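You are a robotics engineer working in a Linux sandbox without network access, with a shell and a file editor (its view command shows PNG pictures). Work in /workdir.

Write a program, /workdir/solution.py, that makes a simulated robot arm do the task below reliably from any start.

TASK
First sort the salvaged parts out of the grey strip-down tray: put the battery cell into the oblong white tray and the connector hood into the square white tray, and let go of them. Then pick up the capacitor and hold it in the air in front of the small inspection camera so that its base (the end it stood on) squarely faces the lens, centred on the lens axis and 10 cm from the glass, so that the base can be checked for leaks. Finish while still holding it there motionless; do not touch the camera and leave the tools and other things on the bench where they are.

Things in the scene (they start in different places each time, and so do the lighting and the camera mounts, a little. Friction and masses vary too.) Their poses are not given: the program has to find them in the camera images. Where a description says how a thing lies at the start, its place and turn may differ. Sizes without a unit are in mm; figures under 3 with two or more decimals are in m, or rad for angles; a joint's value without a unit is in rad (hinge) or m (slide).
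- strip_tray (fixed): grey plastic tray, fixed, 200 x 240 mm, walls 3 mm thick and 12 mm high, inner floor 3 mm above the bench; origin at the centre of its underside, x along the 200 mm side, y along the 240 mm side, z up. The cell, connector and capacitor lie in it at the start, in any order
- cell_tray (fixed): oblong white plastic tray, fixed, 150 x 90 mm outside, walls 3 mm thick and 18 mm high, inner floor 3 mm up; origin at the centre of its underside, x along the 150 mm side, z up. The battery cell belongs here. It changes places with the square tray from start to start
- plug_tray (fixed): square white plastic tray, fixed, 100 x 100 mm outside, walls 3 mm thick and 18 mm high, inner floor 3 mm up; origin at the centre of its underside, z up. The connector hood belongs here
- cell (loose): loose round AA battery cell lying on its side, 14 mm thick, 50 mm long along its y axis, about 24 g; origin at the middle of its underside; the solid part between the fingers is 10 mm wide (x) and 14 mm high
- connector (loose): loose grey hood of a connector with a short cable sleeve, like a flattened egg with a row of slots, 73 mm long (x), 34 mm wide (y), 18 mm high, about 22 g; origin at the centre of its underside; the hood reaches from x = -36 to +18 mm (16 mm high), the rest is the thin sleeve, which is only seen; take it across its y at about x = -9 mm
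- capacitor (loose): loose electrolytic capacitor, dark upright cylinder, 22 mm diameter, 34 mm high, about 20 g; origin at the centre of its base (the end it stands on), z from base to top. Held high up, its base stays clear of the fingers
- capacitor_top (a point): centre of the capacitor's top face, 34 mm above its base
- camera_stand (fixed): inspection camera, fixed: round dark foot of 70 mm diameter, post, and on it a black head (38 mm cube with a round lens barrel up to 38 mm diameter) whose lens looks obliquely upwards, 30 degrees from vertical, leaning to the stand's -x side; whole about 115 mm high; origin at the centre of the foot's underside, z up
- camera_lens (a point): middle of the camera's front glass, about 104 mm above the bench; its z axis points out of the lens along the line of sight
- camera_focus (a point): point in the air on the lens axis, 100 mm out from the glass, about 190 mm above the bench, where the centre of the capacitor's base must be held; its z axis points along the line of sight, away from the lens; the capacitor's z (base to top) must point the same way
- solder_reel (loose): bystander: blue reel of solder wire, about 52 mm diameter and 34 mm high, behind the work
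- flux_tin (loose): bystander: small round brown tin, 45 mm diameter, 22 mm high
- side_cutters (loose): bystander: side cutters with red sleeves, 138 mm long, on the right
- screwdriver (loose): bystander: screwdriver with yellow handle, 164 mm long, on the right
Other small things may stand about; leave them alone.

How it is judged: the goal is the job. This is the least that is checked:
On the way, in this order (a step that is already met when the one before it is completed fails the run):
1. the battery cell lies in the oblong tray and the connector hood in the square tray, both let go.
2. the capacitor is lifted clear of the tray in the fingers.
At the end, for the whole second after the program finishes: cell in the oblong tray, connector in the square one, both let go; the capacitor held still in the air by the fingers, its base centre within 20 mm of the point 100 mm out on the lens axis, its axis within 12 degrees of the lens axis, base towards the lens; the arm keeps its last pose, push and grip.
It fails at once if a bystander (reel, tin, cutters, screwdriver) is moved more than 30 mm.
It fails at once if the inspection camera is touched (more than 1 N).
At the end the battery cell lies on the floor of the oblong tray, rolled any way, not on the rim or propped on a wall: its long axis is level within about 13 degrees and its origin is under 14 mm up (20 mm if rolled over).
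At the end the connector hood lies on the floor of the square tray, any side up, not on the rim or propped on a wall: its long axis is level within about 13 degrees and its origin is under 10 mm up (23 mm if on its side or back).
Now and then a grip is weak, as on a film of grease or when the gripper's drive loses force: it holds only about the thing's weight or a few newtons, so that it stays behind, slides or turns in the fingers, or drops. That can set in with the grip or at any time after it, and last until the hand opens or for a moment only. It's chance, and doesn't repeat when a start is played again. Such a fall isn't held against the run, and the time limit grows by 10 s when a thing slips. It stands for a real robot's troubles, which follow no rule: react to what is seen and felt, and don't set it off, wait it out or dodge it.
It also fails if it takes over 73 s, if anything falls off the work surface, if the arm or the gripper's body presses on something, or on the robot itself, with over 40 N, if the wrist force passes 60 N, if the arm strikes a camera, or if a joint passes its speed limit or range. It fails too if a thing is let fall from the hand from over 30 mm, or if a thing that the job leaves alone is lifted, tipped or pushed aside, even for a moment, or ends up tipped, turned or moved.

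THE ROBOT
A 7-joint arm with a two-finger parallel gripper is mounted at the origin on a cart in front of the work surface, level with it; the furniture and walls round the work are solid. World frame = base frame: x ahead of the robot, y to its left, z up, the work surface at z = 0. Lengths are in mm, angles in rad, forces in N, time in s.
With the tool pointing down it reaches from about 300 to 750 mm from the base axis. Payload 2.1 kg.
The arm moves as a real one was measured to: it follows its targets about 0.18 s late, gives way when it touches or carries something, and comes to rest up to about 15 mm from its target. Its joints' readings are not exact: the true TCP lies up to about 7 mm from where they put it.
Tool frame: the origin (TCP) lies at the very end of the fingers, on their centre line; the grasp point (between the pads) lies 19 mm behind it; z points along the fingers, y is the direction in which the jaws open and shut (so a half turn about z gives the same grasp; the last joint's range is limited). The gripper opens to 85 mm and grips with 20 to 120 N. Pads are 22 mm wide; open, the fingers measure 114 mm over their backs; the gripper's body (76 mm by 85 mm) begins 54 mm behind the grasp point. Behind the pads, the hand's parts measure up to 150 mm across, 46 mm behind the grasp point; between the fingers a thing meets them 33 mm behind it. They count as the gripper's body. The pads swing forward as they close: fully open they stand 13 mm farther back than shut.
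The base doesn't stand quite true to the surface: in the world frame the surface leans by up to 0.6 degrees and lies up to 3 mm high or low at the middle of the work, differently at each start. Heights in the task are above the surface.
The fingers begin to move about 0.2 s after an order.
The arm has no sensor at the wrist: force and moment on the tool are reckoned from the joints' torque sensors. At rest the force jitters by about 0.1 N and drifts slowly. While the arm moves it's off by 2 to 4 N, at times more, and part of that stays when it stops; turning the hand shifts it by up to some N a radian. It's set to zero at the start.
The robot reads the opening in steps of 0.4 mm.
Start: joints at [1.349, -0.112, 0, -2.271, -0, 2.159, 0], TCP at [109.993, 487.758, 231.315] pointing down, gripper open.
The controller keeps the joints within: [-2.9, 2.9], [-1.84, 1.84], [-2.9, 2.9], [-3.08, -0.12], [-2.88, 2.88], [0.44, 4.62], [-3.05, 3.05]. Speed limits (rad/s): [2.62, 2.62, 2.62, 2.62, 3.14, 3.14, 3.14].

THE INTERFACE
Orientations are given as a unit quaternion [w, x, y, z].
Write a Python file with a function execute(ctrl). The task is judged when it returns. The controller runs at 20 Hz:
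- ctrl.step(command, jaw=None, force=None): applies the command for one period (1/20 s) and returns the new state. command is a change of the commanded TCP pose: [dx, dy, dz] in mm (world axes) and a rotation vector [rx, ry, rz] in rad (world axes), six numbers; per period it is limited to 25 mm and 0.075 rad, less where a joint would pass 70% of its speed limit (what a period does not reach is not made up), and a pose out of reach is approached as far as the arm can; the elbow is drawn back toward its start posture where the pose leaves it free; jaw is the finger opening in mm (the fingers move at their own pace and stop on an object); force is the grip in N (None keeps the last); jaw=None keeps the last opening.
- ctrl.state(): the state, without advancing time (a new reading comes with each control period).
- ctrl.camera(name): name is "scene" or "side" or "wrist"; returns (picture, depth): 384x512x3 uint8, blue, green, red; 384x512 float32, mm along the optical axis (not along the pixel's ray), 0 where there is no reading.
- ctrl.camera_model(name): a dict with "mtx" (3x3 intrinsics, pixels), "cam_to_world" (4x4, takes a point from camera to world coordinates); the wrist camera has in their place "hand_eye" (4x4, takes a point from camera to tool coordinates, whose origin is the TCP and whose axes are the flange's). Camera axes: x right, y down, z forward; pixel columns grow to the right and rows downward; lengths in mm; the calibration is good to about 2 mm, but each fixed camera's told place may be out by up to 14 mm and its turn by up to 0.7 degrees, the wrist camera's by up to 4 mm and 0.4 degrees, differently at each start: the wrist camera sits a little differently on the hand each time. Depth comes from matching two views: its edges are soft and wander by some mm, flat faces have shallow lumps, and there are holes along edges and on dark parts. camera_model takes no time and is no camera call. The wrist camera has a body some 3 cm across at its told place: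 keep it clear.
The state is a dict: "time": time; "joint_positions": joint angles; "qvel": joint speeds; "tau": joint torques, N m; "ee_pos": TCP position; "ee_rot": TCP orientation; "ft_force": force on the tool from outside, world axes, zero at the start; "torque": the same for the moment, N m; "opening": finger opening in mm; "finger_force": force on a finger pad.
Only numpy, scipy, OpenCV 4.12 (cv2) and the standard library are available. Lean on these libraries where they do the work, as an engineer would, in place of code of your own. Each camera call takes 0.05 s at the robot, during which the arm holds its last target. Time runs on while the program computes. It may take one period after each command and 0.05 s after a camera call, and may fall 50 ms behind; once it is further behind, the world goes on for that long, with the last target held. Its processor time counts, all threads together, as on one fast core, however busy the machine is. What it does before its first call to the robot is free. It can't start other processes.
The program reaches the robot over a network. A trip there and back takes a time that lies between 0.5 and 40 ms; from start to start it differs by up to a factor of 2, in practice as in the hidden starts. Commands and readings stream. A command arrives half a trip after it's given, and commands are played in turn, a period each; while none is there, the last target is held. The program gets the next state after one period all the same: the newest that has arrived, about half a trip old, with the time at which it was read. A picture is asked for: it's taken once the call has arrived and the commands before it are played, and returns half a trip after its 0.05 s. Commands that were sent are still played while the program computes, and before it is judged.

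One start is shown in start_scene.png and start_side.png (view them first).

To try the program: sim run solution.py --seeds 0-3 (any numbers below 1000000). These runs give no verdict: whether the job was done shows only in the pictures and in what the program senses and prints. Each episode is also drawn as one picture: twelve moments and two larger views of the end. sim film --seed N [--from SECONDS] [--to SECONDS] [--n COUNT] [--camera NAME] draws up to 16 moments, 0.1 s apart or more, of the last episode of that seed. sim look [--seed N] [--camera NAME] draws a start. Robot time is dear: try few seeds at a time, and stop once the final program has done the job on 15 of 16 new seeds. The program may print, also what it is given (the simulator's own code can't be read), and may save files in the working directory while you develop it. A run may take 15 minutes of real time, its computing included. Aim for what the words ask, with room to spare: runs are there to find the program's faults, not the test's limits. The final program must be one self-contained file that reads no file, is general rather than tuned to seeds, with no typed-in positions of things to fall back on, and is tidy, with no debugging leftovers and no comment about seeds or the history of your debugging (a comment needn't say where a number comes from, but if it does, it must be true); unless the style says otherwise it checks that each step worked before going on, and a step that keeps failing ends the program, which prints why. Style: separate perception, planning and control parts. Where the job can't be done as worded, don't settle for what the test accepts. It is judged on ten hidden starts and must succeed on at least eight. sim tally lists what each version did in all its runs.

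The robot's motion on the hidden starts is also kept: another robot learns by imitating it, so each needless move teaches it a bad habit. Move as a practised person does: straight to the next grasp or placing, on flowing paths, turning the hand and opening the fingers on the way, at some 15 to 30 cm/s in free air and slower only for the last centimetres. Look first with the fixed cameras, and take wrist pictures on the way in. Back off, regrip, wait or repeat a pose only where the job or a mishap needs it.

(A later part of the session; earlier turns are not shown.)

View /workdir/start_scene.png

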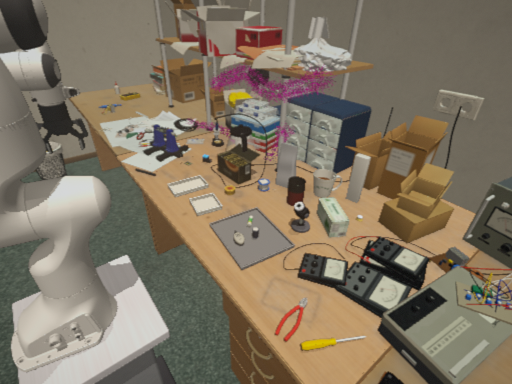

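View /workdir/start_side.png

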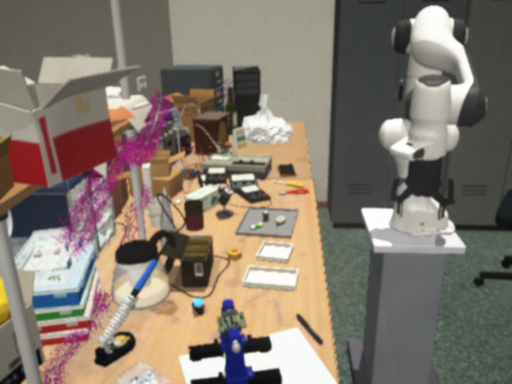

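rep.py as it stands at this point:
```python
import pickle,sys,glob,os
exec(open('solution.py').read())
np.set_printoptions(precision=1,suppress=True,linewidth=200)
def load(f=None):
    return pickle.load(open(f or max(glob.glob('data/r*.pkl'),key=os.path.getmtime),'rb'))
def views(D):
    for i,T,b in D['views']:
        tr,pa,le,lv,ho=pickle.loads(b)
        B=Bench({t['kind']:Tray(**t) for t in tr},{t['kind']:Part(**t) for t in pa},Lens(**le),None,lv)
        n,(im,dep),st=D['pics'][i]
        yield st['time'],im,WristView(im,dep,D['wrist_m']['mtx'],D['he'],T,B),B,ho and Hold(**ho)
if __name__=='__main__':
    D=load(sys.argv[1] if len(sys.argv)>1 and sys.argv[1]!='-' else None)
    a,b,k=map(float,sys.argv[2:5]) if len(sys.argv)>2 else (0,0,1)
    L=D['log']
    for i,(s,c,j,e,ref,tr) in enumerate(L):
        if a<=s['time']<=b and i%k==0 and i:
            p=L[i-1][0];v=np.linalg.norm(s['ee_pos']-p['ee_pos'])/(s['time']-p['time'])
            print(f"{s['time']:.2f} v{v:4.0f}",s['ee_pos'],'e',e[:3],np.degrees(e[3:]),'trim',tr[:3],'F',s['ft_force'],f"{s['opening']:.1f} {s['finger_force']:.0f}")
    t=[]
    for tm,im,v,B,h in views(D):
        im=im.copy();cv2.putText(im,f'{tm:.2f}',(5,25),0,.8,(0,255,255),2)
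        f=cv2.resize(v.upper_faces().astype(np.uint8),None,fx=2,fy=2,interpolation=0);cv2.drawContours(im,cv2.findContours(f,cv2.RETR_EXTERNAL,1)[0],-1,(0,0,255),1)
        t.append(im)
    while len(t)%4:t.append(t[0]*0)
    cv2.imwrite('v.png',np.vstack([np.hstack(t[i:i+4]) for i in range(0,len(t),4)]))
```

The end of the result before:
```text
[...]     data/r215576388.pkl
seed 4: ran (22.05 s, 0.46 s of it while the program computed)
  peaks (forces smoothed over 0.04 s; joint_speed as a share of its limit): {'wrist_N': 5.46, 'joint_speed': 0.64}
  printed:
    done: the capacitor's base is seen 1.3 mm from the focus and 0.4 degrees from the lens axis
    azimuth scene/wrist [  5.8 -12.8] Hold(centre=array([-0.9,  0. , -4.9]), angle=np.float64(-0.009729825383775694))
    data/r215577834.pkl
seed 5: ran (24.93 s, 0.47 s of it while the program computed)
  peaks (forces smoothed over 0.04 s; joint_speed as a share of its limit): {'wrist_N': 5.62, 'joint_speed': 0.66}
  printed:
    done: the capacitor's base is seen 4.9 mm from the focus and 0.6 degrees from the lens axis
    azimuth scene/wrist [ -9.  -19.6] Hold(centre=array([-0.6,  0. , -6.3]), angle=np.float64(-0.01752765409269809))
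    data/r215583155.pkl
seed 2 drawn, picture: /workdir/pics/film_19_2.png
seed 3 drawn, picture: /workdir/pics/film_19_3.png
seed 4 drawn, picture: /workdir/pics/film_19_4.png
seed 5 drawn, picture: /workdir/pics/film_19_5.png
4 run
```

```bash
cd /workdir; cat > t_az.py <<'E'
from rep import *
tiles=[]
for f in sorted(glob.glob('data/r*.pkl'),key=os.path.getmtime)[-int(sys.argv[1]):]:
    D=load(f);B=None
    if not D['views']: continue
    tr,pa,le,lv,ho=pickle.loads(D['views'][-1][2]);az=bearing(le['axis'])
    im,dep=D['pics'][1][1];v=SceneView(im,dep,D['scene_m']);l=survey_lens(v)
    print(f,np.degrees([wrap(az-np.pi),wrap(bearing(l.axis)-az)]),np.degrees(np.abs([s[0]['qvel'] for s in D['log']]).max(0)).round())
    p=np.r_[l.centre];p[2]+=v.bench_z(p);c=v.mtx@(np.linalg.inv(v.camera_pose)@np.r_[p,1])[:3];u,w=(c[:2]/c[2]).round().astype(int)
    typical=np.median(v.brightness[v.valid])
    m=np.zeros_like(im);m[...,0]=255*(v.neutral & (v.height > 3) & (v.height < 45) & (v.brightness < typical));m[...,2]=255*(v.neutral & (np.abs(v.height - LENS_HEIGHT) < 22) & (v.brightness > 0.9 * typical))
    tiles.append(np.vstack([cv2.resize(a[w-12:w+38,u-20:u+20],None,fx=8,fy=8,interpolation=0) for a in(im,m)]))
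cv2.imwrite('v2.png',np.hstack(tiles[-6:]))
E
python3 t_az.py 6; python3 rep.py data/r215583155.pkl 19 30 2
```

View /workdir/v2.png

View /workdir/v.png

```text
data/r215211065.pkl [10.5 22.6] [33. 37. 18. 43. 72. 48. 81.]
data/r215433553.pkl [23.9  6.3] [33. 32. 22. 26. 70. 20. 81.]
data/r215576388.pkl [7.6 7.8] [26. 32. 18. 47. 61. 33. 54.]
data/r215577834.pkl [-13.9  19.7] [ 25.  33.  22.  29. 114.  49. 114.]
data/r215579210.pkl [-16.7   9.7] [28. 31. 16. 43. 82. 43. 78.]
data/r215583155.pkl [-20.3  11.3] [ 29.  35.  21.  48.  91.  44. 119.]
19.12 v 109 [530.2  42.9  85.5] e [ 1.4 -0.7 -2.5] [-0.4 -0.   0.4] trim [ 0.9 -0.7  2.5] F [ 3.  -1.6  1.2] 50.0 0
19.23 v 117 [530.9  40.4  74.6] e [ 1.   0.8 -2.6] [-0.3 -0.   0.6] trim [ 1.1 -0.7  2.1] F [ 3.  -1.2  1.8] 50.0 0
19.32 v 129 [531.2  39.9  61.9] e [ 0.6  1.8 -2.4] [-0.2 -0.   1. ] trim [ 1.2 -0.4  1.6] F [ 3.5 -0.6  0.4] 50.0 0
19.43 v 121 [531.5  40.3  49.5] e [ 1.2  1.9 -1.4] [-0.1 -0.1  1.1] trim [ 1.3 -0.1  1.3] F [ 2.9 -2.1  1.1] 50.0 0
19.52 v 102 [533.1  41.1  38.9] e [ 1.2  1.5 -0.7] [ 0.  -0.1  1.2] trim [1.5 0.2 1.2] F [ 3.4 -2.5  0.8] 50.0 0
19.62 v  83 [534.7  41.7  30.3] e [ 0.   0.9 -0.3] [ 0.1 -0.2  1.2] trim [1.5 0.3 1.2] F [ 4.4 -0.4  0.9] 50.0 0
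19.73 v  64 [534.8  41.9  23.5] e [-0.7  0.6  0.2] [ 0.2 -0.2  1.1] trim [1.5 0.4 1.2] F [ 4.3 -1.2  2.5] 50.0 0
19.82 v  42 [534.2  42.2  18.8] e [-0.3  0.3  0.9] [ 0.2 -0.3  1.1] trim [1.5 0.4 1.3] F [ 2.8 -1.8  0.3] 50.0 0
19.93 v  20 [534.   42.5  16.4] e [0.2 0.  1.4] [ 0.1 -0.3  1.1] trim [1.5 0.4 1.5] F [ 3.1 -2.5  1.3] 50.0 0
20.02 v   5 [533.9  43.   15.8] e [ 0.3 -0.4  1.3] [ 0.  -0.3  1.1] trim [1.5 0.4 1.7] F [ 3.7 -2.1  1.6] 39.3 0
20.12 v   4 [534.   43.4  15.7] e [ 0.3 -0.8  1.2] [-0.1 -0.3  1.1] trim [1.5 0.4 1.8] F [ 2.9 -1.3  0.9] 24.3 0
20.23 v   4 [534.4  43.6  16.2] e [-0.  -1.1  0.9] [-0.2 -0.3  1.2] trim [1.5 0.4 1.8] F [ 3.1 -2.3  1.1] 20.4 39
20.32 v   5 [534.3  44.1  16. ] e [-0.1 -1.5  0.8] [-0.3 -0.3  1.2] trim [1.5 0.1 1.9] F [ 2.3 -1.9  0.6] 20.4 39
20.43 v   3 [534.3  44.3  16. ] e [-0.  -1.9  1. ] [-0.4 -0.3  1.2] trim [ 1.5 -0.2  2. ] F [ 2.3 -2.5  0.2] 20.4 39
20.52 v  32 [535.3  44.2  18. ] e [-0.4 -1.9  1.3] [-0.5 -0.2  1.2] trim [ 1.4 -0.5  2.2] F [ 3.1 -1.6 -1.5] 20.4 39
20.62 v  83 [536.4  43.8  24.8] e [-1.8 -1.6  2.3] [-0.4  0.2  0.9] trim [ 1.2 -0.8  2.5] F [ 2.5 -2.4 -2.3] 20.4 39
20.73 v 146 [535.4  43.7  37.8] e [-1.8 -1.4  4.2] [-0.4  0.5  0.5] trim [ 0.9 -1.   3.2] F [ 3.  -0.9 -1.6] 20.4 39
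20.82 v 198 [534.5  44.2  56.5] e [-0.5 -1.5  5.5] [-0.5  0.5 -0.1] trim [ 0.8 -1.2  4. ] F [ 2.4 -2.2 -0.9] 20.4 39
20.93 v 226 [536.1  46.   78.3] e [ 0.2 -1.6  4.8] [-0.6  0.5 -0.4] trim [ 0.8 -1.5  4.8] F [ 3.5 -1.9 -2.3] 20.4 39
21.02 v 242 [541.1  49.8 101.2] e [-0.3 -1.1  2.2] [-0.6  0.5 -0.6] trim [ 0.8 -1.7  5.3] F [ 3.  -1.6 -0.3] 20.4 39
21.12 v 237 [547.6  55.6 123.5] e [-1.4  0.2 -0.6] [-0.6  0.3 -0.6] trim [ 0.6 -1.7  5.3] F [ 2.5 -2.9 -0.1] 20.4 39
21.23 v 251 [557.   63.3 145. ] e [-1.   2.7 -2.5] [-0.3 -0.4 -0.7] trim [ 0.5 -1.3  5. ] F [ 3.7 -1.9 -0.2] 20.4 39
21.32 v 243 [568.6  73.4 164.3] e [-2.1  5.5 -3.7] [ 0.2 -0.6 -0.6] trim [ 0.2 -0.6  4.4] F [ 3.2 -2.5  1.1] 20.4 39
21.43 v 213 [579.1  85.5 179.6] e [-2.6  7.1 -3.7] [ 0.7 -0.5 -0.5] trim [-0.3  0.2  3.7] F [ 2.  -3.2  0. ] 20.4 39
21.52 v 173 [586.8  98.4 190.1] e [-1.4  6.7 -2.4] [ 1.2 -0.3 -0.4] trim [-0.6  1.   3.2] F [ 1.3 -3.3 -1. ] 20.4 39
21.62 v 127 [591.6 110.  196. ] e [ 1.1  4.4 -0.1] [ 1.2 -0.2 -0.3] trim [-0.5  1.8  3.1] F [ 1.7 -1.6 -0.6] 20.4 39
21.73 v  75 [593.9 117.9 199.2] e [3.9 1.9 2. ] [ 0.9 -0.2 -0.2] trim [0.1 2.3 3.3] F [ 0.3 -2.  -0.6] 20.4 39
21.89 v  26 [596.8 122.7 201.1] e [ 6. -0.  3.] [ 0.2 -0.4  0.1] trim [0.9 2.3 3.9] F [ 0.4 -1.3 -0.3] 20.4 39
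21.99 v  22 [598.7 123.1 202.3] e [ 4.4 -0.2  2.1] [-0.  -0.4  0.1] trim [1.7 2.3 4.3] F [ 0.6 -2.  -0.6] 20.4 39
22.09 v  21 [600.1 123.3 203.9] e [ 2.9 -0.5  0.6] [-0.  -0.2  0.1] trim [2.2 2.3 4.4] F [ 0.7 -1.8 -0.1] 20.4 39
22.19 v  17 [601.4 123.7 205.2] e [ 1.7 -0.8 -0.9] [-0.1  0.2  0.2] trim [2.6 2.2 4.4] F [ 0.7 -2.2 -0.6] 20.4 39
22.29 v  14 [602.7 124.1 205.7] e [ 0.6 -1.2 -1.9] [-0.5  0.6  0.7] trim [2.7 2.  4.1] F [ 0.2 -0.8 -0.4] 20.4 39
22.39 v   3 [603.1 124.4 205.6] e [-0.2 -1.7 -2.1] [-0.7  0.9  0.9] trim [2.7 1.7 3.7] F [ 0.9 -2.6  0.5] 20.4 39
22.49 v   0 [603.1 124.4 205.5] e [-0.2 -1.8 -1.9] [-0.8  0.9  1. ] trim [2.7 1.4 3.4] F [ 0.5 -2.2  1. ] 20.4 39
22.66 v   0 [603.1 124.4 205.5] e [-0.2 -1.8 -1.9] [-0.7  0.8  0.8] trim [2.7 1.1 3.1] F [ 0.2 -1.8  0.5] 20.4 39
22.76 v   3 [603.  124.4 205.4] e [-0.2 -1.8 -1.9] [-0.7  0.8  0.7] trim [2.7 0.9 2.7] F [ 0.6 -1.8  0.7] 20.4 39
22.86 v  11 [602.8 124.8 204.6] e [ 0.2 -1.6 -1.5] [-0.7  0.7  0.6] trim [2.7 0.6 2.5] F [ 1.6 -1.8 -0.7] 20.4 39
22.96 v  27 [603.3 126.6 203.3] e [ 0.5 -0.6 -0.4] [-0.7  0.4  0.4] trim [2.7 0.5 2.4] F [ 0.1 -2.2  1.3] 20.4 39
23.06 v  43 [604.5 130.1 202.3] e [0.8 0.9 1.1] [-0.7 -0.1 -0.3] trim [2.8 0.5 2.5] F [ 1.4 -2.9 -1.1] 20.4 39
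23.16 v  60 [606.2 135.5 201.8] e [0.7 2.  2. ] [-0.6 -0.5 -0.8] trim [2.9 0.8 2.8] F [ 0.6 -2.6  0.6] 20.4 39
23.26 v  62 [607.7 141.6 201.8] e [0.5 1.1 2.4] [-0.4 -0.7 -1. ] trim [3.  1.1 3.2] F [ 0.3 -1.2  0.4] 20.4 39
23.36 v  43 [609.1 146.3 202. ] e [-0.1 -1.2  2.5] [-0.3 -0.7 -1. ] trim [3.  1.  3.6] F [ 1.4 -1.6  1.4] 20.4 39
23.46 v  12 [609.6 148.2 202.4] e [-0.9 -3.4  2.2] [-0.3 -0.7 -0.9] trim [2.9 0.4 4. ] F [ 0.4 -1.5  0.5] 20.4 39
23.56 v   4 [609.7 148.  202.4] e [-1.  -3.9  1.9] [-0.3 -0.6 -0.8] trim [ 2.8 -0.3  4.4] F [ 0.8 -2.  -0.8] 20.4 39
```

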